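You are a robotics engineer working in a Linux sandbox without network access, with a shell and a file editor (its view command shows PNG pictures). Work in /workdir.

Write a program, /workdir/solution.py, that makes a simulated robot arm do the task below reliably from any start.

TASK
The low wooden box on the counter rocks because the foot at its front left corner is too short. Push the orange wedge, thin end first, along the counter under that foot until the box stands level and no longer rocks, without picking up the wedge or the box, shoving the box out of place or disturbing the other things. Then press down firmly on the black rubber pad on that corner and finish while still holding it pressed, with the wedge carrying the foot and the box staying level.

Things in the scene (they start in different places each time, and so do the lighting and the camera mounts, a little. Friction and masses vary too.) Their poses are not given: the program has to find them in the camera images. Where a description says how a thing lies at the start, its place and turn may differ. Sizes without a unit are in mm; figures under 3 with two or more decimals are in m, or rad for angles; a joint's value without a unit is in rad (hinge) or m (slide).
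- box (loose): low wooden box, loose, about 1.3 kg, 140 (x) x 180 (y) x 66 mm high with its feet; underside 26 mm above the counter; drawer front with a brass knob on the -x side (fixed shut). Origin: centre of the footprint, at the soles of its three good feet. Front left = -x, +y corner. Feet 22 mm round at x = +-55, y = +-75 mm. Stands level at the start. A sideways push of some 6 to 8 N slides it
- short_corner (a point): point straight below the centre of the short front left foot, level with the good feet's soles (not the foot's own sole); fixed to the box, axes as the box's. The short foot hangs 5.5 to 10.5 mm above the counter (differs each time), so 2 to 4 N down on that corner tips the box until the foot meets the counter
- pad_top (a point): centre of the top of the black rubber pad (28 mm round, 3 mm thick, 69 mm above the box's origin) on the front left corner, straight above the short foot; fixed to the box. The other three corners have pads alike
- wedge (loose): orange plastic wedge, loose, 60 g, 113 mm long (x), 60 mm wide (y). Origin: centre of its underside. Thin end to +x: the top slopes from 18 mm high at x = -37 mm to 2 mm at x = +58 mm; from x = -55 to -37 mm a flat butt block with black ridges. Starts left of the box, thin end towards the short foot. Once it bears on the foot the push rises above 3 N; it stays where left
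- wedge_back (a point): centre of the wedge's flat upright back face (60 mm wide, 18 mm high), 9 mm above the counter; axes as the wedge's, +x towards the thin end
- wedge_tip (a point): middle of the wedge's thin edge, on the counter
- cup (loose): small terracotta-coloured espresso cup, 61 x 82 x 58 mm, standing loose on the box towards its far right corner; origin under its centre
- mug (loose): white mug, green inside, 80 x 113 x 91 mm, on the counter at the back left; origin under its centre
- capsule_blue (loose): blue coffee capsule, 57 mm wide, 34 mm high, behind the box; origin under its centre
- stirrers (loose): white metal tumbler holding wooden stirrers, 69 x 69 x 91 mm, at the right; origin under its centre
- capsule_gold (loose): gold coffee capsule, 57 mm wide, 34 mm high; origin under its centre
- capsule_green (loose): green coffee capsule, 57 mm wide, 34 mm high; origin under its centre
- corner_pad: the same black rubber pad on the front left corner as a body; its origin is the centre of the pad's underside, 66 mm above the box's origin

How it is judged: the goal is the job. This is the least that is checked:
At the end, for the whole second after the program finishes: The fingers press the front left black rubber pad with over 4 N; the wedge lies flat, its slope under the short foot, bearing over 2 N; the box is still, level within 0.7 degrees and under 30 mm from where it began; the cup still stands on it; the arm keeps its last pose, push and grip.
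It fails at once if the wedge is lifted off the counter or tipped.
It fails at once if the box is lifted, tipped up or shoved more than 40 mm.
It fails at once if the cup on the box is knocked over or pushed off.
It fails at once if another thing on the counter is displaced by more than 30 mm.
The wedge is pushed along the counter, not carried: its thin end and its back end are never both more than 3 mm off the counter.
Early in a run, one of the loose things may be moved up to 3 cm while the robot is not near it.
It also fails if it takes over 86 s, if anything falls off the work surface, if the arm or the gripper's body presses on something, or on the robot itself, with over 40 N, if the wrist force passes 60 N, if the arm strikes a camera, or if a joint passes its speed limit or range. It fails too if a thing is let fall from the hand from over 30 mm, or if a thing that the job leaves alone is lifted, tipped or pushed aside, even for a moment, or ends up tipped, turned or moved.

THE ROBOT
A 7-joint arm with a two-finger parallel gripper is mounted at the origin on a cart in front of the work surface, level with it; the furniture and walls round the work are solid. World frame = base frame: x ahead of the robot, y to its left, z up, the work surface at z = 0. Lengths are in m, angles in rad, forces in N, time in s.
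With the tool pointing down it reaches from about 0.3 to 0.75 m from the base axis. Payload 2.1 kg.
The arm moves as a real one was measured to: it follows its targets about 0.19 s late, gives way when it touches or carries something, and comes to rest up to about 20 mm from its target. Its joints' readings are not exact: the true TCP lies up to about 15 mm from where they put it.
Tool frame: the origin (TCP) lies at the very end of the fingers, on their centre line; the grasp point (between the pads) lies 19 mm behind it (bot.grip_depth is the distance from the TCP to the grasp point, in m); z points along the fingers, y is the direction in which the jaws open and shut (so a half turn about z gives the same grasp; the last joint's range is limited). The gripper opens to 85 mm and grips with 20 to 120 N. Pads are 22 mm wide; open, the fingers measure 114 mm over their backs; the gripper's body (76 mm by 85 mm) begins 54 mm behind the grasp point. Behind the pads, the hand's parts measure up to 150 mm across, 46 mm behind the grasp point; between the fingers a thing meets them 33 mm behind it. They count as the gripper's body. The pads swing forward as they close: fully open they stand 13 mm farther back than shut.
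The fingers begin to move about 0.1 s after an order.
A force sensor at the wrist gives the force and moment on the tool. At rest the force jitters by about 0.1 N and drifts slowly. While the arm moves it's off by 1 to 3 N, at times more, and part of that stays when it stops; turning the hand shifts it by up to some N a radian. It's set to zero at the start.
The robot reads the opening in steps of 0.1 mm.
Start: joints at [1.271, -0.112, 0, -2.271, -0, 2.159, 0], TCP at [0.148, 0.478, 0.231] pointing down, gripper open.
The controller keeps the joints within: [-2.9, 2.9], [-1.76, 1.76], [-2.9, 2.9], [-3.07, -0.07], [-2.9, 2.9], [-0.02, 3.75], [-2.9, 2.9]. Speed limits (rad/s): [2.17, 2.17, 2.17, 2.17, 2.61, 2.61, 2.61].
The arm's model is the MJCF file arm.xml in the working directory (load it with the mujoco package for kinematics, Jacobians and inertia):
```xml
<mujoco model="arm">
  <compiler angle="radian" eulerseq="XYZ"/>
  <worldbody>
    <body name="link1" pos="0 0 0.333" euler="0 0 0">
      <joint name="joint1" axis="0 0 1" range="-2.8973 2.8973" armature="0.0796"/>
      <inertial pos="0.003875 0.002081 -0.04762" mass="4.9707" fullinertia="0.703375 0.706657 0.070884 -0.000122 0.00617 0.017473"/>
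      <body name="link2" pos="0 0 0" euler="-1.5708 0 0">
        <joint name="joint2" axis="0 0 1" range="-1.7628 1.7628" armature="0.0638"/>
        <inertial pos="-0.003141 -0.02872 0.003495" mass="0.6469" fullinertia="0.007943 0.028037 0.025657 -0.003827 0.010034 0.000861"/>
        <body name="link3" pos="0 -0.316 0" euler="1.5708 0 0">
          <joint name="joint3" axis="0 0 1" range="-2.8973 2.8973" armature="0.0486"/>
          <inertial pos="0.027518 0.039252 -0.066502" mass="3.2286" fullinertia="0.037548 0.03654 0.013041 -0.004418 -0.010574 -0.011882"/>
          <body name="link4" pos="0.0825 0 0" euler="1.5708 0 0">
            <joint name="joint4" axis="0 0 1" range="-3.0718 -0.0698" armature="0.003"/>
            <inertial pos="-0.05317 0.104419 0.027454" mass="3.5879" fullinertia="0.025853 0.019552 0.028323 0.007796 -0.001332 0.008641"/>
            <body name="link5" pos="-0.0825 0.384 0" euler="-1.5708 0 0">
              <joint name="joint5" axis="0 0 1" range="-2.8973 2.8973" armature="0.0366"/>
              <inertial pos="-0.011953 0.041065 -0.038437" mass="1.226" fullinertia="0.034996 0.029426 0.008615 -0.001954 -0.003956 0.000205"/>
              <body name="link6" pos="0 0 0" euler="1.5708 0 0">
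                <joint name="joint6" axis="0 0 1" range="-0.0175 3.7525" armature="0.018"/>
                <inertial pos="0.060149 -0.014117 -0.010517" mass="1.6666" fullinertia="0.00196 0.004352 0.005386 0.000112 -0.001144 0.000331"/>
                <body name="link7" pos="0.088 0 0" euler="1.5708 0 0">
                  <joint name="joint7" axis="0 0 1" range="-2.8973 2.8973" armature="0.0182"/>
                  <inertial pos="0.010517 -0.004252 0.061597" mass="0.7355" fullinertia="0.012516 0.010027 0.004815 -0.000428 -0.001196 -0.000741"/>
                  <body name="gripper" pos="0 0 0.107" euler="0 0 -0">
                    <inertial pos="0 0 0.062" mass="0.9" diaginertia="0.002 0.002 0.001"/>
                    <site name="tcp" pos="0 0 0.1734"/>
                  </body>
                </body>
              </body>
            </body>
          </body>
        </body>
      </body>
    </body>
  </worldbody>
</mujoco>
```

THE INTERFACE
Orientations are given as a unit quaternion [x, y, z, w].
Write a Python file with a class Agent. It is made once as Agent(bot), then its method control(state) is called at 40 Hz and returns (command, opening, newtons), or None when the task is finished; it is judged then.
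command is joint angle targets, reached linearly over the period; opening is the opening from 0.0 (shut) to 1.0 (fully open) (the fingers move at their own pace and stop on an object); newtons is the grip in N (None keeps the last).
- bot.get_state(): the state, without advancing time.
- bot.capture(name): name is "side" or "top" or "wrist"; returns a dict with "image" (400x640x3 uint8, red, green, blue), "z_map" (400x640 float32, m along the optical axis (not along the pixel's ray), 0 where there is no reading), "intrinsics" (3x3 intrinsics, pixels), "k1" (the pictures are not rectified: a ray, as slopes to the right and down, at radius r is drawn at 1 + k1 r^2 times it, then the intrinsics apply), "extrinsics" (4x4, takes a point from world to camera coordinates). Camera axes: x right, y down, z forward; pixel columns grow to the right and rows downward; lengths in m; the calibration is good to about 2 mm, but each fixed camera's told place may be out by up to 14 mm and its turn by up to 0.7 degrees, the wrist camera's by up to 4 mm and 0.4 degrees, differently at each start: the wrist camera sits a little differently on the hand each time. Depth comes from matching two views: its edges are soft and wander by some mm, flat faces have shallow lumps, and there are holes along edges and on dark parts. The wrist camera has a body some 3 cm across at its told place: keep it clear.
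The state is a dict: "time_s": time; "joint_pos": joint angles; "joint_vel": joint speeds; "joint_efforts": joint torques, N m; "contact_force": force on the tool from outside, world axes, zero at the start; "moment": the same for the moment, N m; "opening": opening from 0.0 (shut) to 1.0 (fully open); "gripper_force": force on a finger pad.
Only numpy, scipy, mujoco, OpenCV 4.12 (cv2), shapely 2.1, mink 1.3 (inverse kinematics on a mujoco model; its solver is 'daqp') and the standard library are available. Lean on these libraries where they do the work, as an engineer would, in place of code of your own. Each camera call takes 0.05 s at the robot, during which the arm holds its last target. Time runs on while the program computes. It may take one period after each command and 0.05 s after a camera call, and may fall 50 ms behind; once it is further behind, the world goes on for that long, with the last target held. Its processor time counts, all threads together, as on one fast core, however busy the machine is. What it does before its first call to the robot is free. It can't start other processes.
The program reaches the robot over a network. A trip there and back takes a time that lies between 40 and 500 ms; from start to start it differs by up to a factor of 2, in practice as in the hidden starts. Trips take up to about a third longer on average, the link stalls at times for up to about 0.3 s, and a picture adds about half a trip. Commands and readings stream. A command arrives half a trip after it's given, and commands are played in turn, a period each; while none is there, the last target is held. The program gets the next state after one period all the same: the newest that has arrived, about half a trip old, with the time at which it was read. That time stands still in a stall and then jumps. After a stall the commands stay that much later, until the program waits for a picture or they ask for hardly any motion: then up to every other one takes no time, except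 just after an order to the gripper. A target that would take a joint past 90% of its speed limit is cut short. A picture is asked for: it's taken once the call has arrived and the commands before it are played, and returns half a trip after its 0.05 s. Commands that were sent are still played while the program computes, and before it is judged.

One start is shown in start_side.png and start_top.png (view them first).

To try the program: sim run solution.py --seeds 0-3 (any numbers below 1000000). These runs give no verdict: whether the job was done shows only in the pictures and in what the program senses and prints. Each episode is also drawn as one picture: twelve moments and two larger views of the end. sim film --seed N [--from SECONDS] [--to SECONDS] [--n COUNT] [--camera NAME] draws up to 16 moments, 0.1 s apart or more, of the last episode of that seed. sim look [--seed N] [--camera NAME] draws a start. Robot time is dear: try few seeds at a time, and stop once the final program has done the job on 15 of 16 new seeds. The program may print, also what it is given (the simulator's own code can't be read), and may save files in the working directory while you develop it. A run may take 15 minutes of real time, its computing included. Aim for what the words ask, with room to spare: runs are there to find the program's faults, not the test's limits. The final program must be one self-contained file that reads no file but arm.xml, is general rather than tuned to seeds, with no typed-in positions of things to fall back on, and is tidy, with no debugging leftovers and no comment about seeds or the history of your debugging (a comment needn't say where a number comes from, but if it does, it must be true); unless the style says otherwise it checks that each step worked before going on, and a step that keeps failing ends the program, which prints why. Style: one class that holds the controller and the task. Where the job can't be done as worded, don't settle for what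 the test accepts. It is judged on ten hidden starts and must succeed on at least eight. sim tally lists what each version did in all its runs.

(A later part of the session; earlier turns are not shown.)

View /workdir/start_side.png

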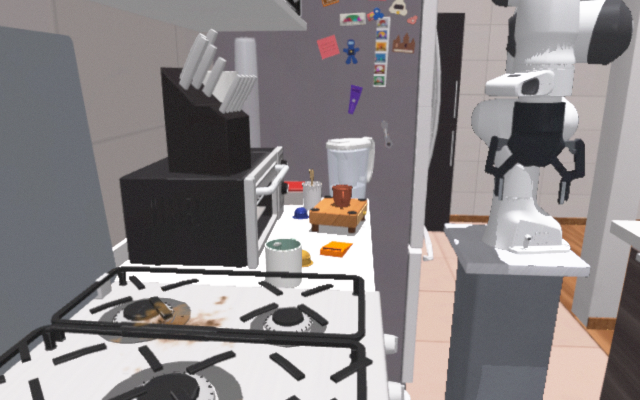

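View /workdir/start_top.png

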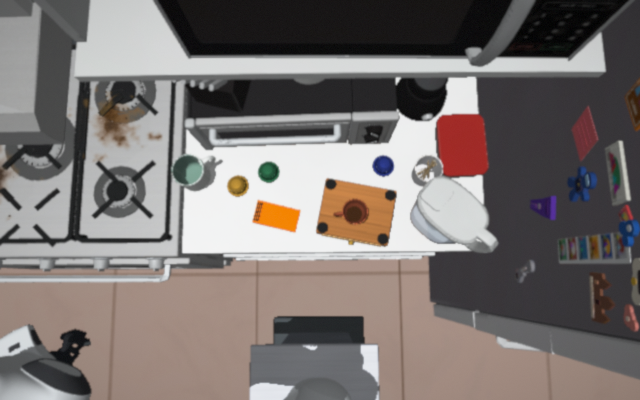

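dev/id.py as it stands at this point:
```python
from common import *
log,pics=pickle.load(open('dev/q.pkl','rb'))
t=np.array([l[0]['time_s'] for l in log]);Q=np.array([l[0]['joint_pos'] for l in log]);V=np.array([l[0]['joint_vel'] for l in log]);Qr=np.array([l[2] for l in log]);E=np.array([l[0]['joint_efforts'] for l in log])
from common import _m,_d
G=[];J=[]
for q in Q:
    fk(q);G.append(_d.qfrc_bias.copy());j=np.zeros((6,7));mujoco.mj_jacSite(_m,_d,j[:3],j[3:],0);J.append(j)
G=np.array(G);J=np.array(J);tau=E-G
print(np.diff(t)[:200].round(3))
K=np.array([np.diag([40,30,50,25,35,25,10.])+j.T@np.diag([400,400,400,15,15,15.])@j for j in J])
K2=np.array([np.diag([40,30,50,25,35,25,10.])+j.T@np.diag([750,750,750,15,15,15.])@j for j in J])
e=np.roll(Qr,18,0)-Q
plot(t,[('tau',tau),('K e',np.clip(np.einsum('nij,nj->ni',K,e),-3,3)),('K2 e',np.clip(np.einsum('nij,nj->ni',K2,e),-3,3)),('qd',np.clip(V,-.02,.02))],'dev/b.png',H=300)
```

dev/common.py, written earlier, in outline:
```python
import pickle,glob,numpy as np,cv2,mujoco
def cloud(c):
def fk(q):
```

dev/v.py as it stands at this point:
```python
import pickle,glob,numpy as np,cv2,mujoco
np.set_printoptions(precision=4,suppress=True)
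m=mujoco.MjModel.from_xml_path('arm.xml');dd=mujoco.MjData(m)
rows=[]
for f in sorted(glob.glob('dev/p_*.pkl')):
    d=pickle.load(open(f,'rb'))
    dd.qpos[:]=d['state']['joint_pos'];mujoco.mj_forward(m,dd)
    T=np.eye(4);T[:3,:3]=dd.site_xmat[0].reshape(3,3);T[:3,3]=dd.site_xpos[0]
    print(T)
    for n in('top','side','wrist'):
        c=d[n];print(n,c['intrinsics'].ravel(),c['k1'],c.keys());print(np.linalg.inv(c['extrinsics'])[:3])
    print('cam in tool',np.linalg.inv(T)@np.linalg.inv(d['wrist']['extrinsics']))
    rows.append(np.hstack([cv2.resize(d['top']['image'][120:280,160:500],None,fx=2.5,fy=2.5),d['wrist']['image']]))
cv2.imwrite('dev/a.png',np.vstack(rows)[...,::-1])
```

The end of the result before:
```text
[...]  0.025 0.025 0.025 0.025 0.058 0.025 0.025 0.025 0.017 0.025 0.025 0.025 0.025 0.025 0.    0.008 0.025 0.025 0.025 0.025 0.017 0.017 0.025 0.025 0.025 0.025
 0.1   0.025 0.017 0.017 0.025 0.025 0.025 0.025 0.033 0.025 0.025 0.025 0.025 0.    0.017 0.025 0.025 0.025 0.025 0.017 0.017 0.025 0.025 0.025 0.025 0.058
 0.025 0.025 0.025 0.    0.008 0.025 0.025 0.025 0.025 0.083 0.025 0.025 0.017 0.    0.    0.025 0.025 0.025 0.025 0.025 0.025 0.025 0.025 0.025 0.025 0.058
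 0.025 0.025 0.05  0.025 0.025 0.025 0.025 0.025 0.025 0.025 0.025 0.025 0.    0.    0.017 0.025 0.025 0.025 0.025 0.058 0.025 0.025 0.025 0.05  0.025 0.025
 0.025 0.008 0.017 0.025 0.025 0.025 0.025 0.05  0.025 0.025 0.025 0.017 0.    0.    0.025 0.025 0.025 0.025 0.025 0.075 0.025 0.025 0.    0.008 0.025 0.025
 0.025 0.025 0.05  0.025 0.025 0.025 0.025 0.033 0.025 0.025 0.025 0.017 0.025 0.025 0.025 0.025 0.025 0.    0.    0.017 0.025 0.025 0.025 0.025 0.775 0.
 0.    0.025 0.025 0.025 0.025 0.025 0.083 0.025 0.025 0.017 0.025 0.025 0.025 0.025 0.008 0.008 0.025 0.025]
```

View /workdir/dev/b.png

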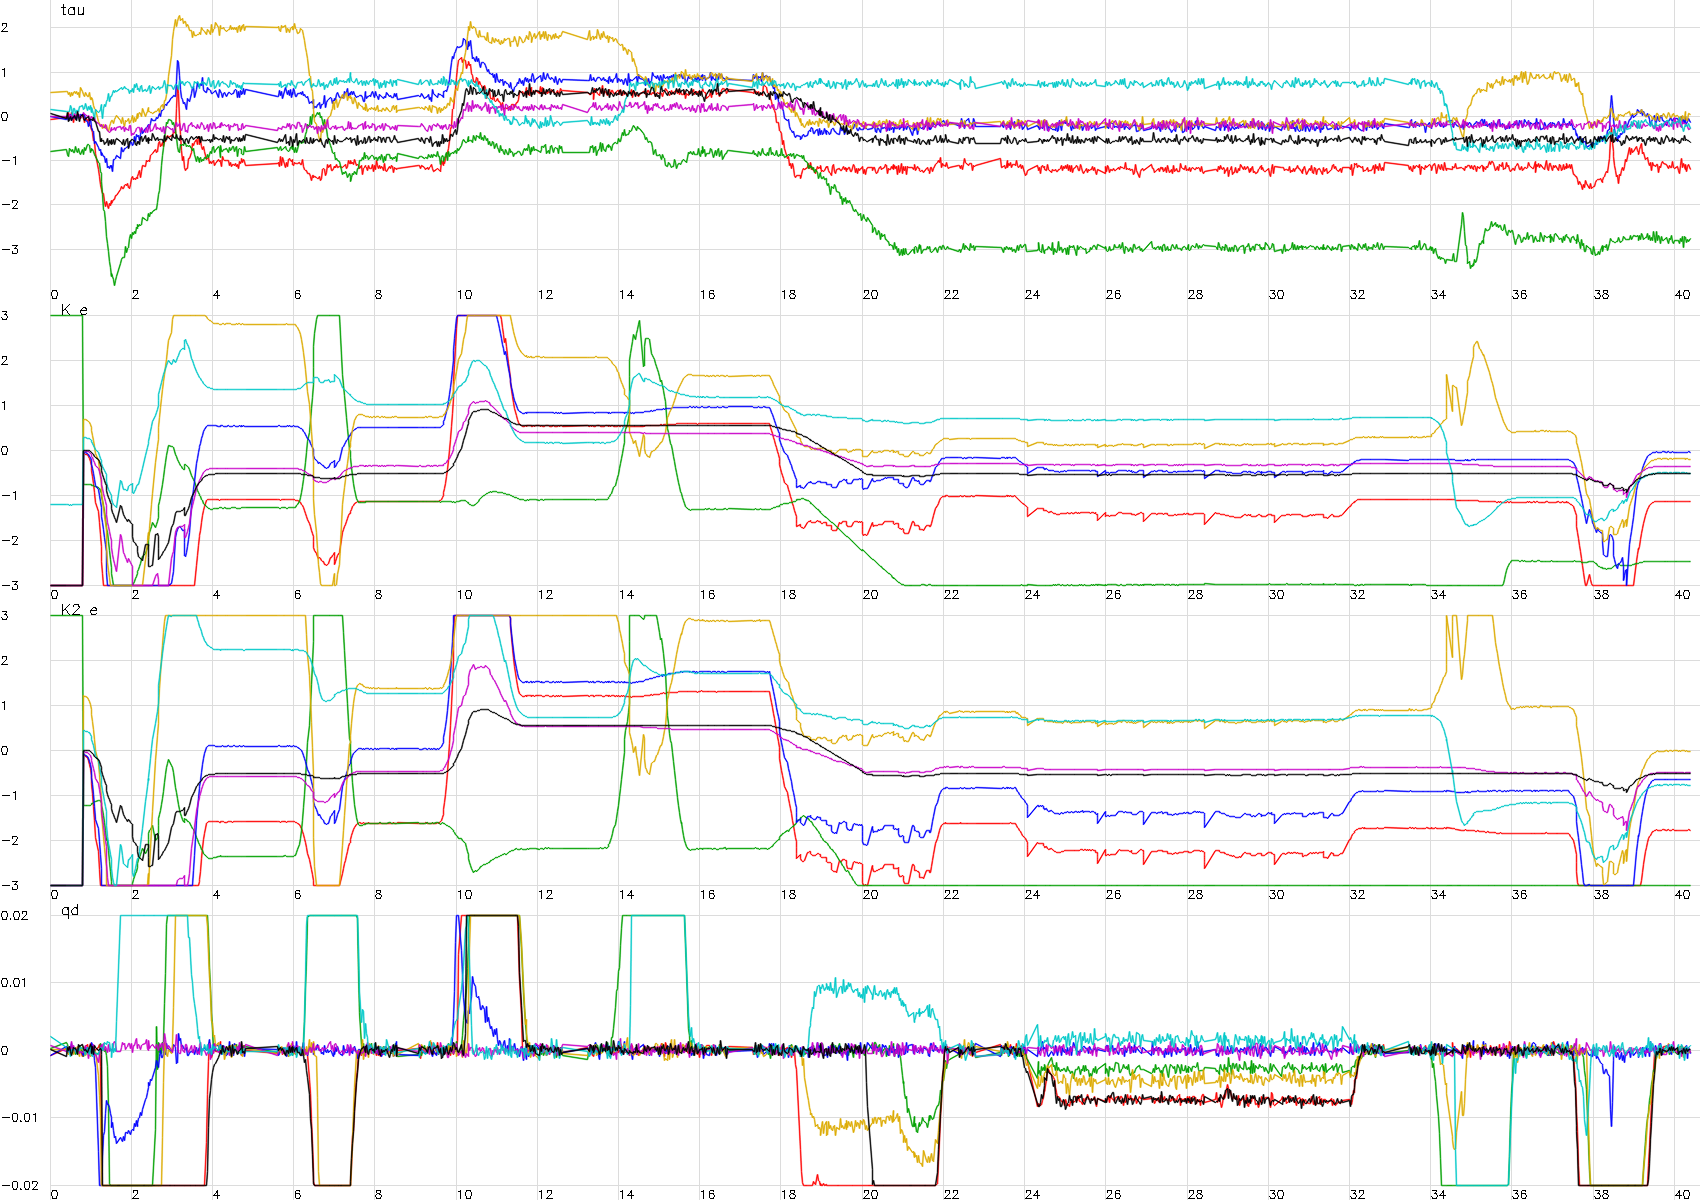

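```bash
cd /workdir; cat >> dev/id.py <<'E'
rest=np.array([i for i in range(30,len(t)) if np.abs(Qr[i]-Qr[i-30]).max()<1e-4 and np.abs(V[i]).max()<.002])
print(len(rest))
for off in (0,.1,.15,.1734,.2):
    A=[];b=[]
    for i in rest:
        T=fk(Q[i]);j=np.zeros((6,7));mujoco.mj_jac(_m,_d,j[:3],j[3:],T[:3,3]-off*T[:3,2],_m.nbody-1)
        e=Qr[i]-Q[i];A.append(np.c_[np.diag(e),j[:3].T@j[:3]@e,j[3:].T@j[3:]@e]);b.append(tau[i])
    A=np.vstack(A);b=np.hstack(b);x=np.linalg.lstsq(A,b,rcond=None)[0];print(off,x,(A@x-b).reshape(-1,7).std(0))
for k in range(7):
    for s in(1,-1):
        m=(s*V[:,k]>.003)&(s*V[:,k]<.08)
        if m.sum()>5: print(k+1,s,m.sum(),np.percentile(tau[m,k],[10,50,90]))
E
python dev/id.py | tail -20
```

```text
 0.025 0.025 0.05  0.025 0.025 0.025 0.025 0.033 0.025 0.025 0.025 0.017 0.025 0.025 0.025 0.025 0.025 0.    0.    0.017 0.025 0.025 0.025 0.025 0.775 0.
 0.    0.025 0.025 0.025 0.025 0.025 0.083 0.025 0.025 0.017 0.025 0.025 0.025 0.025 0.008 0.008 0.025 0.025]
257
0 [ 40.035   47.0199  50.9334  23.2344 789.4127  22.5378  17.419  290.4649   4.2843] [0.0864 0.0807 0.0644 0.2637 0.0683 0.2167 0.0572]
0.1 [ 40.3495  37.2123  50.145   23.0066 421.0474  24.6874  13.0486 357.2806  10.5862] [0.0674 0.0646 0.0597 0.1296 0.0575 0.1352 0.0575]
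0.15 [ 40.5946  31.6264  49.7287  23.9329 403.4258  25.3206  11.0842 386.5637  13.4187] [0.0625 0.0641 0.0619 0.067  0.0571 0.0796 0.0578]
0.1734 [ 40.7477  29.017   49.5245  24.6646 448.2951  25.4554  10.3041 397.721   14.5435] [0.062  0.0632 0.0641 0.056  0.0569 0.0638 0.0579]
0.2 [ 40.9668  26.1717  49.2771  25.7363 544.7886  25.4602   9.5705 407.5438  15.6014] [0.0628 0.0622 0.0675 0.0706 0.0573 0.0746 0.0581]
1 1 13 [0.203  0.3143 1.1177]
1 -1 542 [-1.3003 -1.194  -1.0982]
2 1 113 [-1.0744 -0.713  -0.1948]
2 -1 247 [-3.1227 -2.9625 -2.7044]
3 1 39 [0.9762 1.3145 1.6324]
3 -1 64 [-1.0855 -0.6593 -0.1851]
4 1 49 [1.6718 1.8889 2.141 ]
4 -1 560 [-0.2434 -0.1568 -0.0011]
6 1 271 [0.6277 0.7285 0.8046]
6 -1 29 [-0.7437 -0.6562 -0.6035]
7 1 14 [0.4736 0.5277 0.5862]
7 -1 493 [-0.6053 -0.5417 -0.4702]
```

```bash
cd /workdir; cat > solution.py <<'E'
"""Shim the short foot of a rocking box with a wedge, then hold that corner pressed.

The top camera gives a rough layout and the wrist camera the fine one. Two half-open
fingertips push the wedge by its back face, steering it at the foot, and the wrist force
tells when it bears. The shut fingers then press the pad above the foot.

A pose of the hand is (x, y, z, heading): fingers down, wrist camera towards the heading.
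"""
from collections import deque
from types import SimpleNamespace

import cv2
import mink
import mujoco
import numpy as np
from scipy.optimize import least_squares
from scipy.spatial.transform import Rotation

DT = 1 / 40
UP = np.array([0.0, 0.0, 1.0])

# The things, in their own frames.
PADS = np.array([[-0.055, 0.075], [0.055, 0.075], [0.055, -0.075], [-0.055, -0.075]])  # short corner first
PAD_RADIUS, PAD_TOP, BOX_TOP, FOOT_RADIUS = 0.014, 0.069, 0.066, 0.011
WEDGE_BACK, WEDGE_TIP, WEDGE_HALF_WIDTH = -0.055, 0.058, 0.030
WEDGE_PROFILE = [(WEDGE_BACK, 0.0), (WEDGE_BACK, 0.018), (-0.037, 0.018), (WEDGE_TIP, 0.002), (WEDGE_TIP, 0.0)]
WEDGE_CORNERS = np.array([(x, y, z) for x, z in WEDGE_PROFILE for y in (-WEDGE_HALF_WIDTH, WEDGE_HALF_WIDTH)])
# How far the foot's centre is ahead of the wedge's origin when the slope meets the highest and lowest foot.
BEARING_RANGE = FOOT_RADIUS + np.interp([0.0105, 0.0055], [0.002, 0.018], [WEDGE_TIP, -0.037])

# The arm's servo, fitted to logged joint torques: a joint spring plus a spring at the flange,
# working against a steady torque offset and dry friction. Joints 3 and 5 are left at rest.
JOINT_SPRING = np.diag([40.0, 30.0, 50.0, 25.0, 35.0, 25.0, 10.0])
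FLANGE_SPRING = np.diag([400.0, 400.0, 400.0, 15.0, 15.0, 15.0])
TORQUE_OFFSET = np.array([-0.3, -1.85, 0.3, 0.87, 0.0, 0.0, 0.0])
FRICTION = 0.85 * np.array([0.87, 1.1, 0.0, 1.03, 0.0, 0.7, 0.53])
TRIM_GAIN = 0.8  # 1/s, slow enough for the longest network delay

FINGER_HALF_WIDTH = 0.011
PUSH_OPENING = 0.42  # both fingertips bear on the back face, so the wedge follows the hand's heading
PUSH_HEIGHT = 0.006
PUSH_SPEED, CREEP_SPEED = 0.016, 0.004
TURN_RADIUS = 0.10
BEARING_FORCE = 2.2
PRESS_FORCE = 10.0
TRAVEL_HEIGHT = 0.12
TIME_LIMIT = 83.0


class Failure(Exception):
    """A step that could not be done."""


def unit(angle):
    return np.array([np.cos(angle), np.sin(angle)])


def wrap(angle):
    return (angle + np.pi) % (2 * np.pi) - np.pi


def bearing(vector):
    return np.arctan2(vector[1], vector[0])


def to_world(frame, points):
    """Plane points given in a frame (x, y, ..., angle)."""
    c, s = unit(frame[-1])
    return np.asarray(points) @ np.array([[c, s], [-s, c]]) + frame[:2]


def to_local(frame, points):
    c, s = unit(frame[-1])
    return (np.asarray(points) - frame[:2]) @ np.array([[c, -s], [s, c]])


class Agent:
    def __init__(self, bot):
        self.bot = bot
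        self.model = mujoco.MjModel.from_xml_path("arm.xml")
        self.data = mujoco.MjData(self.model)
        self.ik = mink.Configuration(self.model)
        self.tcp_task = mink.FrameTask("tcp", "site", position_cost=1.0, orientation_cost=0.5)
        self.rest_task = mink.PostureTask(self.model, cost=[0, 0, 1, 0, 1, 0, 0])
        self.rest_task.set_target(np.zeros(7))
        self.rays = {}

        self.recent = deque(maxlen=36)  # targets that the arm may still be catching up with
        self.forces = deque(maxlen=20)
        self.speeds = deque(maxlen=5)
        self.read(bot.get_state())
        self.ik.update(self.state["joint_pos"])
        self.target = self.pose.copy()
        self.trim = np.zeros(4)
        self.slip = np.zeros(7)  # direction in which each joint was last driven, -1 to 1
        self.yield_axis = np.zeros(3)  # direction of contact, in which errors are not trimmed
        self.press = 0.0
        self.opening = PUSH_OPENING
        self.steps = self.task()

    def control(self, state):
        self.read(state)
        try:
            if state["time_s"] > TIME_LIMIT:
                raise Failure("out of time")
            next(self.steps)
        except StopIteration:
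            return None
        except Failure as failure:
            self.say(f"FAILED: {failure}")
            return None
        return self.servo(), self.opening, 20.0

    def say(self, text):
        print(f"[{self.state['time_s']:4.1f} s] {text}")

    # ------------------------------------------------------------------ task

    def task(self):
        box, wedge = yield from self.retry("find the box and the wedge", self.rough_layout)
        box, wedge, first = yield from self.survey(box, wedge)
        wedge = yield from self.land_behind(wedge)
        wedge = yield from self.steer(wedge, box)
        wedge = yield from self.seat(wedge, box)
        yield from self.withdraw()
        box, wedge, view = yield from self.survey(box, wedge)
        self.say(f"tilt {self.box_tilt(first, box)} {self.box_tilt(view, box)}")
        yield from self.press_pad(box, view)

    def retry(self, what, attempt):
        """Repeat a look until it gives an answer."""
        for _ in range(3):
            result = attempt()
            if result is not None:
                return result
            yield from self.wait(0.3)
        raise Failure(f"could not {what}")

    def rough_layout(self):
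        view = self.look("top")
        box = self.find_box(view)
        wedge = None if box is None else self.guess_wedge(view, box)
        return None if wedge is None else (box, wedge)

    def survey(self, box, wedge):
        """Measure the box and the wedge from above the gap between them."""
        heading = bearing(to_world(box, PADS[0]) - wedge[:2])
        spot = to_world(box, PADS[0]) - 0.075 * unit(heading)
        yield from self.move([*spot, 0.16, heading], tolerance=0.01)

        def measure():
            view = self.look("wrist")
            new_box = self.refine_box(view, box)
            new_wedge = self.fit_wedge(view, wedge)
            return None if new_box is None or new_wedge is None else (new_box, new_wedge, view)

        box, wedge, view = yield from self.retry("see the box and the wedge from the wrist", measure)
        self.report("survey", wedge, box)
        return box, wedge, view

    def track_wedge(self, wedge):
        def measure():
            view = self.look("wrist")
            found = self.fit_wedge(view, wedge)
            return None if found is None else (found, view)

        return (yield from self.retry("see the wedge", measure))

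    def report(self, what, wedge, box):
        ahead, aside = 1000 * to_local(wedge, to_world(box, PADS[0]))
        self.say(f"{what}: foot {ahead:.1f} mm ahead of the wedge's centre, {aside:.1f} mm aside")

    def land_behind(self, wedge):
        """Bring the fingertips down behind the wedge, find the counter by touch and hover over it."""
        def behind(frame):
            return to_world(frame, [WEDGE_BACK - FINGER_HALF_WIDTH - 0.014, 0.0])

        yield from self.move([*behind(wedge), 0.075, wedge[2]], tolerance=0.004)
        wedge, view = yield from self.track_wedge(wedge)
        yield from self.move([*behind(wedge), view.counter + 0.045, wedge[2]], tolerance=None)
        yield from self.move([*behind(wedge), view.counter + 0.012, wedge[2]], speed=0.05, tolerance=0.003)
        floor = yield from self.touch_down(0.025)
        self.say(f"floor {floor:.4f} counter {view.counter:.4f}")
        if abs(floor - view.counter) > 0.009:
            raise Failure("the fingers met something other than the counter behind the wedge")
        self.target[2] = floor
        self.yield_axis = np.zeros(3)
        yield from self.move([*behind(wedge), floor + PUSH_HEIGHT, wedge[2]], tolerance=0.0015)
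        return wedge

    def steer(self, wedge, box):
        """Push the wedge at the foot in short strokes, stopping before it can bear."""
        foot = to_world(box, PADS[0])
        for _ in range(6):
            wedge, _ = yield from self.track_wedge(wedge)
            self.report("pushing", wedge, box)
            self.say(f"hand in wedge {1000*to_local(wedge, self.pose[:2])} {np.degrees(wedge[2]-self.pose[3]):.1f} z {_.counter:.4f} {self.pose[2]:.4f}")
            ahead, aside = to_local(wedge, foot)
            room = ahead - BEARING_RANGE[1] - 0.005
            if room < 0.006:
                if abs(aside) > WEDGE_HALF_WIDTH - FOOT_RADIUS:
                    raise Failure("the wedge is not in line with the foot")
                return wedge
            stroke = room if room < 0.05 else room / 2
            wedge, blocked = yield from self.push(wedge, foot, stroke, PUSH_SPEED, 3.0)
            if blocked:
                self.say("blocked")
                return wedge
        raise Failure("the wedge does not follow the fingers")

    def seat(self, wedge, box):
        """Creep on until the slope bears on the foot."""
        foot = to_world(box, PADS[0])
        stroke = to_local(wedge, foot)[0] - BEARING_RANGE[0] + 0.02
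        wedge, bears = yield from self.push(wedge, foot, stroke, CREEP_SPEED, BEARING_FORCE)
        if not bears:
            raise Failure("the wedge went all the way in without bearing on the foot")
        wedge, _ = yield from self.track_wedge(wedge)
        self.report("seated", wedge, box)
        return wedge

    def push(self, wedge, foot, stroke, speed, force_limit):
        """Drive the wedge forward on an arc that turns it to the foot, until the force limit.

        Returns where the wedge should now be and whether the force stopped the push.
        """
        gap = WEDGE_BACK - FINGER_HALF_WIDTH - to_local(wedge, self.pose[:2])[0]
        plan = np.array([*to_world(self.target, [FINGER_HALF_WIDTH - WEDGE_BACK, 0.0]), self.target[3]])
        grip = to_local(plan, self.target[:2])
        aim = foot + plan[:2] - to_world(wedge, [-gap, 0.0])
        zero = self.force(20)
        stopped = False
        for travelled in np.arange(0.0, gap + stroke, speed * DT):
            forward = np.append(unit(plan[2]), 0.0)
            self.yield_axis = forward
            if (zero - self.force(6)) @ forward > force_limit:
                stopped = True
                break
            if travelled > gap and to_local(plan, aim)[0] > BEARING_RANGE[1]:
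                turn = wrap(bearing(aim - plan[:2]) - plan[2]) / 0.01
                plan[2] += np.clip(turn, -1 / TURN_RADIUS, 1 / TURN_RADIUS) * speed * DT
            plan[:2] += forward[:2] * speed * DT
            self.target[:2], self.target[3] = to_world(plan, grip), plan[2]
            yield
        yield from self.settle(None)
        self.say(f"push force {(zero - self.force(10)) @ forward:.1f}")
        return np.array([*to_world(self.pose, -grip), self.pose[3]]), stopped

    def withdraw(self):
        self.yield_axis = np.zeros(3)
        back = to_world(self.pose, [-0.012, 0.0])
        yield from self.move([*back, self.target[2] + 0.003, self.target[3]], tolerance=None)
        yield from self.move([*back, TRAVEL_HEIGHT, self.target[3]], tolerance=None)

    def press_pad(self, box, view):
        pad = to_world(box, PADS[0])
        self.opening = 0.0
        heading = self.target[3]
        yield from self.move([*pad, view.counter + PAD_TOP + 0.04, heading], tolerance=0.003)
        self.look("wrist")
        yield from self.move([*pad, view.counter + PAD_TOP + 0.012, heading], tolerance=0.0015)
        zero = self.force(20)
        top = yield from self.touch_down(0.025)
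        for _ in range(int(4 / DT)):
            self.press = np.clip(self.press + 0.8 * DT * (PRESS_FORCE - (self.force(6) - zero)[2]), 0, 15)
            yield
        yield from self.wait(1.0)
        self.say(f"press {self.force(20) - zero} top {top - view.counter:.4f} sank {1000*(top - self.pose[2]):.2f}")
        self.look("wrist")

    # ---------------------------------------------------------------- motion

    def wait(self, seconds):
        for _ in range(round(seconds / DT)):
            yield

    def move(self, goal, tolerance, speed=0.2):
        """Go straight to a pose; with a tolerance, also come to rest there."""
        start = self.target.copy()
        change = np.array(goal) - start
        change[3] = wrap(change[3])
        count = int((0.5 + max(np.linalg.norm(change[:3]) / speed, abs(change[3]) / 0.8)) / DT)
        for u in np.linspace(0, 1, count + 1)[1:]:
            self.target = start + change * u * u * (3 - 2 * u)
            yield
        if tolerance is not None:
            yield from self.settle(tolerance)

    def settle(self, tolerance):
        """Wait until the arm is at rest, and within the tolerance of its target if there is one."""
        yield from self.wait(0.7)
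        for _ in range(int(4 / DT)):
            error = np.linalg.norm((self.target - self.pose)[:3])
            if max(self.speeds) < 0.01 and (tolerance is None or error < tolerance):
                return
            yield
        if tolerance is not None and error > tolerance + 0.003:
            raise Failure(f"the hand stays {1000 * error:.0f} mm from its target")

    def touch_down(self, reach):
        """Lower the fingers until they touch, and return the height at which they did."""
        zero = self.force(12)
        self.yield_axis = UP
        for _ in np.arange(0.0, reach, 0.006 * DT):
            if (self.force(4) - zero)[2] > 1.8:
                return self.pose[2]
            self.target[2] -= 0.006 * DT
            yield
        raise Failure("the fingers found nothing to touch")

    # ------------------------------------------------------------ controller

    def read(self, state):
        self.state = state
        self.data.qpos[:] = state["joint_pos"]
        mujoco.mj_kinematics(self.model, self.data)
        tcp = self.data.site("tcp")
        self.pose = np.array([*tcp.xpos, bearing(-tcp.xmat.reshape(3, 3)[:, 0])])
        self.forces.append(np.array(state["contact_force"]))
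        self.speeds.append(np.abs(state["joint_vel"]).max())

    def force(self, samples):
        return np.mean(list(self.forces)[-samples:], axis=0)

    def servo(self):
        """Joint targets for the target pose, with friction and the wanted press fed forward."""
        self.update_trim()
        goal = self.target + self.trim
        turn = Rotation.from_euler("xz", [np.pi, goal[3] + np.pi]).as_matrix()
        self.tcp_task.set_target(mink.SE3.from_rotation_and_translation(mink.SO3.from_matrix(turn), goal[:3]))
        before = self.ik.q
        for _ in range(2):
            velocity = mink.solve_ik(self.ik, [self.tcp_task, self.rest_task], DT, "daqp", 1e-6)
            self.ik.integrate_inplace(velocity, DT)
        self.slip = np.clip(self.slip + np.clip((self.ik.q - before) / 0.0004, -0.3, 0.3), -1, 1)

        flange, tip = np.zeros((6, 7)), np.zeros((3, 7))
        mujoco.mj_jacBody(self.model, self.ik.data, flange[:3], flange[3:], self.model.body("gripper").id)
        mujoco.mj_jacSite(self.model, self.ik.data, tip, None, self.model.site("tcp").id)
        stiffness = JOINT_SPRING + flange.T @ FLANGE_SPRING @ flange
        torque = TORQUE_OFFSET + FRICTION * self.slip - tip.T @ UP * self.press
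        return self.ik.q + np.linalg.solve(stiffness, torque)

    def update_trim(self):
        """Integrate the distance from the recent path, which does not depend on the link's delay."""
        self.recent.append(self.target.copy())
        errors = np.array(self.recent) - self.pose
        errors[:, 3] = wrap(errors[:, 3])
        error = errors[np.argmin(np.linalg.norm(errors * [1, 1, 1, 0.05], axis=1))]
        error[:3] -= self.yield_axis * (self.yield_axis @ error[:3])
        if self.speeds[-1] < 0.1:
            dead, limit = np.array([3e-4, 3e-4, 3e-4, 3e-3]), np.array([0.02, 0.02, 0.02, 0.06])
            error = np.clip(error - np.clip(error, -dead, dead), -limit / 3, limit / 3)
            self.trim = np.clip(self.trim + TRIM_GAIN * DT * error, -limit, limit)

    # ---------------------------------------------------------------- vision

    def look(self, camera):
        """Take a picture and level it on the counter, so that z is the height above the counter."""
        shot = self.bot.capture(camera)
        depth = shot["z_map"]
        if camera not in self.rays:
            pixels = np.dstack(np.meshgrid(np.arange(depth.shape[1]), np.arange(depth.shape[0])))
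            slopes = cv2.undistortPoints(pixels.reshape(-1, 1, 2).astype(np.float32), shot["intrinsics"],
                                         np.array([shot["k1"], 0, 0, 0]))
            self.rays[camera] = np.dstack([slopes.reshape(pixels.shape), np.ones_like(depth)])
        frame = np.linalg.inv(shot["extrinsics"])
        hsv = cv2.cvtColor(cv2.GaussianBlur(shot["image"], (3, 3), 0), cv2.COLOR_RGB2HSV)
        rays = self.rays[camera] @ frame[:3, :3].T
        points = frame[:3, 3] + rays * np.where(depth > 0, depth, np.nan)[..., None]

        sample = points[::4, ::4][hsv[::4, ::4, 1] < 60]
        pivot = self.pose[:3] if camera == "wrist" else frame[:3, 3]
        near = np.linalg.norm(sample[:, :2] - frame[:2, 3], axis=1) < (0.2 if camera == "wrist" else 0.4)
        plane = self.fit_plane(sample[near & (np.abs(sample[:, 2]) < 0.035)])
        if plane is None:
            raise Failure(f"the {camera} camera does not see the counter")
        counter = plane @ [*pivot[:2], 1.0]
        level = Rotation.align_vectors([UP], [[-plane[0], -plane[1], 1.0]])[0].as_matrix()
        shift = [*pivot[:2], 0.0] - level @ [*pivot[:2], counter]
        return SimpleNamespace(hsv=hsv, points=points @ level.T + shift, rays=rays @ level.T,
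                               eye=level @ frame[:3, 3] + shift, counter=counter, camera=camera)

    @staticmethod
    def fit_plane(points):
        """Coefficients of z = a x + b y + c for the main, roughly level surface among the points."""
        if len(points) < 200:
            return None
        design = np.column_stack([points[:, :2], np.ones(len(points))])
        plane = np.array([0.0, 0.0, np.median(points[:, 2])])
        for band in (0.01, 0.005, 0.003, 0.002):
            inside = np.abs(design @ plane - points[:, 2]) < band
            plane = np.linalg.lstsq(design[inside], points[inside, 2], rcond=None)[0]
        return plane

    @staticmethod
    def on_plane(view, height):
        """Where each pixel's ray meets the level plane at a height."""
        return view.eye[:2] + view.rays[..., :2] * ((height - view.eye[2]) / np.minimum(view.rays[..., 2:], -1e-3))

    @staticmethod
    def warm(view):
        """Pixels in the hues of the wedge and the wood."""
        return (view.hsv[..., 0] > 3) & (view.hsv[..., 0] < 32) & (view.hsv[..., 1] > 80) & (view.hsv[..., 2] > 25)

    def find_pads(self, view):
        """Centres of the pad-sized round dark patches on wood at the height of the box."""
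        wood = self.warm(view) & (np.abs(view.points[..., 2] - BOX_TOP) < 0.012)
        if wood.sum() < 300:
            return np.zeros((0, 2))
        value = view.hsv[..., 2]
        dark = (value < 0.6 * np.percentile(value[wood], 80)) & (view.hsv[..., 1] < 100)
        dark &= ~(view.points[..., 2] < BOX_TOP - 0.02)
        dark = cv2.morphologyEx(dark.astype(np.uint8), cv2.MORPH_OPEN, np.ones((5, 5), np.uint8))
        flat = self.on_plane(view, PAD_TOP - 0.001).astype(np.float32)
        centres = []
        for contour in cv2.findContours(dark, cv2.RETR_EXTERNAL, cv2.CHAIN_APPROX_NONE)[0]:
            outline = flat[contour[:, 0, 1], contour[:, 0, 0]]
            centre, radius = cv2.minEnclosingCircle(outline * 1000)
            area = cv2.contourArea(outline * 1000)
            x, y, w, h = cv2.boundingRect(contour)
            on_wood = wood[max(y - 4, 0):y + h + 4, max(x - 4, 0):x + w + 4].sum() > 0.05 * w * h
            if on_wood and 0.6 < radius / (1000 * PAD_RADIUS) < 1.35 and area > 0.6 * np.pi * radius ** 2:
                centres.append(np.array(centre) / 1000)
        return np.reshape(centres, (-1, 2))

    def find_box(self, view):
        """The box's (x, y, yaw) from the outline of its top, its front being the long side facing the robot."""
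        wood = self.warm(view) & (np.abs(view.points[..., 2] - BOX_TOP) < 0.015)
        count, labels, stats, _ = cv2.connectedComponentsWithStats(wood.astype(np.uint8))
        if count < 2:
            return None
        top = self.on_plane(view, BOX_TOP)[labels == 1 + np.argmax(stats[1:, cv2.CC_STAT_AREA])]
        centre, size, angle = cv2.minAreaRect((1000 * top).astype(np.float32))
        if np.abs(np.sort(size) - [140, 180]).max() > 25:
            return None
        yaw = np.radians(angle + (90 if size[0] > size[1] else 0))
        return np.array([*np.divide(centre, 1000), wrap(2 * yaw) / 2])

    def refine_box(self, view, box):
        """Put the box on the two pads at its left side."""
        pads = self.find_pads(view)
        expected = to_world(box, PADS[:2])
        pairs = [np.array([a, b]) for a in pads for b in pads
                 if abs(np.linalg.norm(a - b) - np.linalg.norm(PADS[1] - PADS[0])) < 0.008]
        pairs = [pair for pair in pairs if np.linalg.norm(pair - expected, axis=1).max() < 0.07]
        if not pairs:
            return None
        front, rear = min(pairs, key=lambda pair: np.linalg.norm(pair - expected))
        frame = np.array([*front, bearing(rear - front)])
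        return np.array([*to_world(frame, -PADS[0]), frame[2]])

    def box_tilt(self, view, box):
        """Slopes of the box's top along its own axes, in degrees."""
        points = view.points[self.warm(view) & (np.abs(view.points[..., 2] - BOX_TOP) < 0.008)]
        local = to_local(box, points[:, :2])
        inner = np.all(np.abs(local) < [0.062, 0.082], axis=1)
        plane = self.fit_plane(np.column_stack([local, points[:, 2]])[inner])
        return None if plane is None else np.append(np.degrees(plane[:2]), 1000*(plane @ [*PADS[0], 1])).round(2)

    def wedge_mask(self, view, near):
        """The largest low orange patch about a point."""
        low = view.points[..., 2] < 0.026
        close = np.linalg.norm(self.on_plane(view, 0.01) - near, axis=2) < 0.13
        mask = self.warm(view) & close & (low | np.isnan(view.points[..., 2]))
        mask &= ~(view.points[..., 2] < -0.015)
        mask = cv2.morphologyEx(mask.astype(np.uint8), cv2.MORPH_OPEN, np.ones((3, 3), np.uint8))
        count, labels, stats, _ = cv2.connectedComponentsWithStats(mask)
        return None if count < 2 else labels == 1 + np.argmax(stats[1:, cv2.CC_STAT_AREA])

    def guess_wedge(self, view, box):
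        """The wedge's rough (x, y, yaw), its thin end being the one towards the short foot."""
        mask = self.wedge_mask(view, to_world(box, PADS[0] + [0.0, 0.11]))
        if mask is None:
            return None
        centre, size, angle = cv2.minAreaRect((1000 * self.on_plane(view, 0.01)[mask]).astype(np.float32))
        if np.abs(np.sort(size) - [60, 110]).max() > 25:
            return None
        centre = np.divide(centre, 1000)
        yaw = np.radians(angle + (0 if size[0] > size[1] else 90))
        inward = bearing(to_world(box, PADS[0]) - centre)
        return np.array([*centre, inward + wrap(2 * (yaw - inward)) / 2])

    def fit_wedge(self, view, wedge):
        """Fit the wedge's silhouette to the edges where it meets the bare counter."""
        mask = self.wedge_mask(view, wedge[:2])
        if mask is None:
            return None
        outline = max(cv2.findContours(mask.astype(np.uint8), cv2.RETR_EXTERNAL, cv2.CHAIN_APPROX_NONE)[0], key=len)
        columns, rows = outline[:, 0].T
        bare = (view.hsv[..., 1] < 60) & (view.hsv[..., 2] > 45) & (np.abs(view.points[..., 2]) < 0.02)
        free = cv2.dilate(bare.astype(np.uint8), np.ones((5, 5), np.uint8))[rows, columns] > 0
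        free &= (rows > 1) & (columns > 1) & (rows < mask.shape[0] - 2) & (columns < mask.shape[1] - 2)
        edge = self.on_plane(view, 0.0)[rows[free], columns[free]]
        if len(edge) < 60:
            return None
        stretch = view.eye[2] / (view.eye[2] - WEDGE_CORNERS[:, 2:])

        def distances(frame):
            shadow = view.eye[:2] + (to_world(frame, WEDGE_CORNERS[:, :2]) - view.eye[:2]) * stretch
            hull = shadow[cv2.convexHull(shadow.astype(np.float32), returnPoints=False)[:, 0]]
            sides = np.roll(hull, -1, axis=0) - hull
            normals = sides[:, ::-1] * [1, -1] / np.linalg.norm(sides, axis=1, keepdims=True)
            return 1000 * np.max(edge @ normals.T - np.sum(hull * normals, axis=1), axis=1)

        for scale in (10.0, 1.0):
            wedge = least_squares(distances, wedge, loss="cauchy", f_scale=scale, x_scale=[1e-3, 1e-3, 0.02]).x
        view.fit = (np.mean(np.abs(distances(wedge)) < 2.0), np.median(distances(wedge)), len(edge))
        return wedge if np.mean(np.abs(distances(wedge)) < 2.0) > 0.7 else None
E
cat > dev/t1.py <<'E'
from common import *
import sys,time; sys.path.insert(0,'/workdir')
from solution import *
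class Bot:
    def get_state(s): return s.st
    def capture(s,n): return s.c
b=Bot()
for f in sorted(glob.glob('dev/p_*.pkl')):
    d=pickle.load(open(f,'rb'));b.st=d['state'];b.c=d['top'];a=Agent(b);print(a.rough_layout())
log,pics=pickle.load(open('dev/q.pkl','rb'))
b.c=pics[0];box,w=a.rough_layout();print(box,w)
for p in pics[1:]:
    b.c=p;a.read(p['state']);t=time.time();v=a.look('wrist')
    print(a.pose,round(v.counter,4),a.refine_box(v,box),a.fit_wedge(v,w),getattr(v,'fit',0),a.box_tilt(v,box),time.time()-t)
E
python dev/t1.py
```

```text
(array([ 0.4698, -0.0381, -0.0177]), array([ 0.4268,  0.1571, -1.588 ]))
(array([ 0.4941, -0.0533, -0.254 ]), array([ 0.4979,  0.1216, -1.8914]))
(array([ 0.5042, -0.0515, -0.1114]), array([ 0.4785,  0.1345, -1.6172]))
(array([ 0.4952, -0.0771, -0.2703]), array([ 0.5145,  0.1136, -1.851 ]))
[ 0.4952 -0.0771 -0.2703] [ 0.5145  0.1136 -1.851 ]
[ 0.4319  0.121   0.1954 -1.5896] 0.0021 [ 0.4929 -0.0875 -0.278 ] [ 0.5089  0.1041 -1.8376] (np.float64(0.9964539007092199), np.float64(-0.8787007405557795), 282) [-0.01 -0.25 65.82] 0.14609909057617188
[ 0.4376  0.1027  0.1178 -1.5894] 0.002 [ 0.4925 -0.0841 -0.2787] [ 0.5075  0.1075 -1.8269] (np.float64(0.9970414201183432), np.float64(-0.7447086353134236), 338) [ 0.05 -0.25 65.72] 0.0995488166809082
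[ 0.4379  0.2245  0.1156 -1.5521] 0.002 None [ 0.509   0.1072 -1.8236] (np.float64(1.0), np.float64(-0.5126043762763155), 329) None 0.038065195083618164
[ 0.4378  0.2242  0.0476 -1.552 ] 0.0019 None [ 0.5082  0.1091 -1.817 ] (np.float64(1.0), np.float64(-0.40781876900508607), 379) None 0.043428897857666016
[ 0.441   0.1844  0.0406 -1.5885] 0.0019 None [ 0.5075  0.1097 -1.8251] (np.float64(1.0), np.float64(-0.5475155633490048), 586) None 0.04259300231933594
[ 0.441   0.1546  0.0407 -1.5881] 0.0018 None [ 0.5072  0.1097 -1.8265] (np.float64(1.0), np.float64(-0.561210321458061), 546) None 0.04289841651916504
[ 0.4352  0.0447  0.111  -1.5881] 0.002 [ 0.4914 -0.0836 -0.276 ] [ 0.5068  0.1086 -1.8238] (np.float64(1.0), np.float64(-0.4036935796499358), 236) [ 0.05 -0.06 65.8 ] 0.07387685775756836
```

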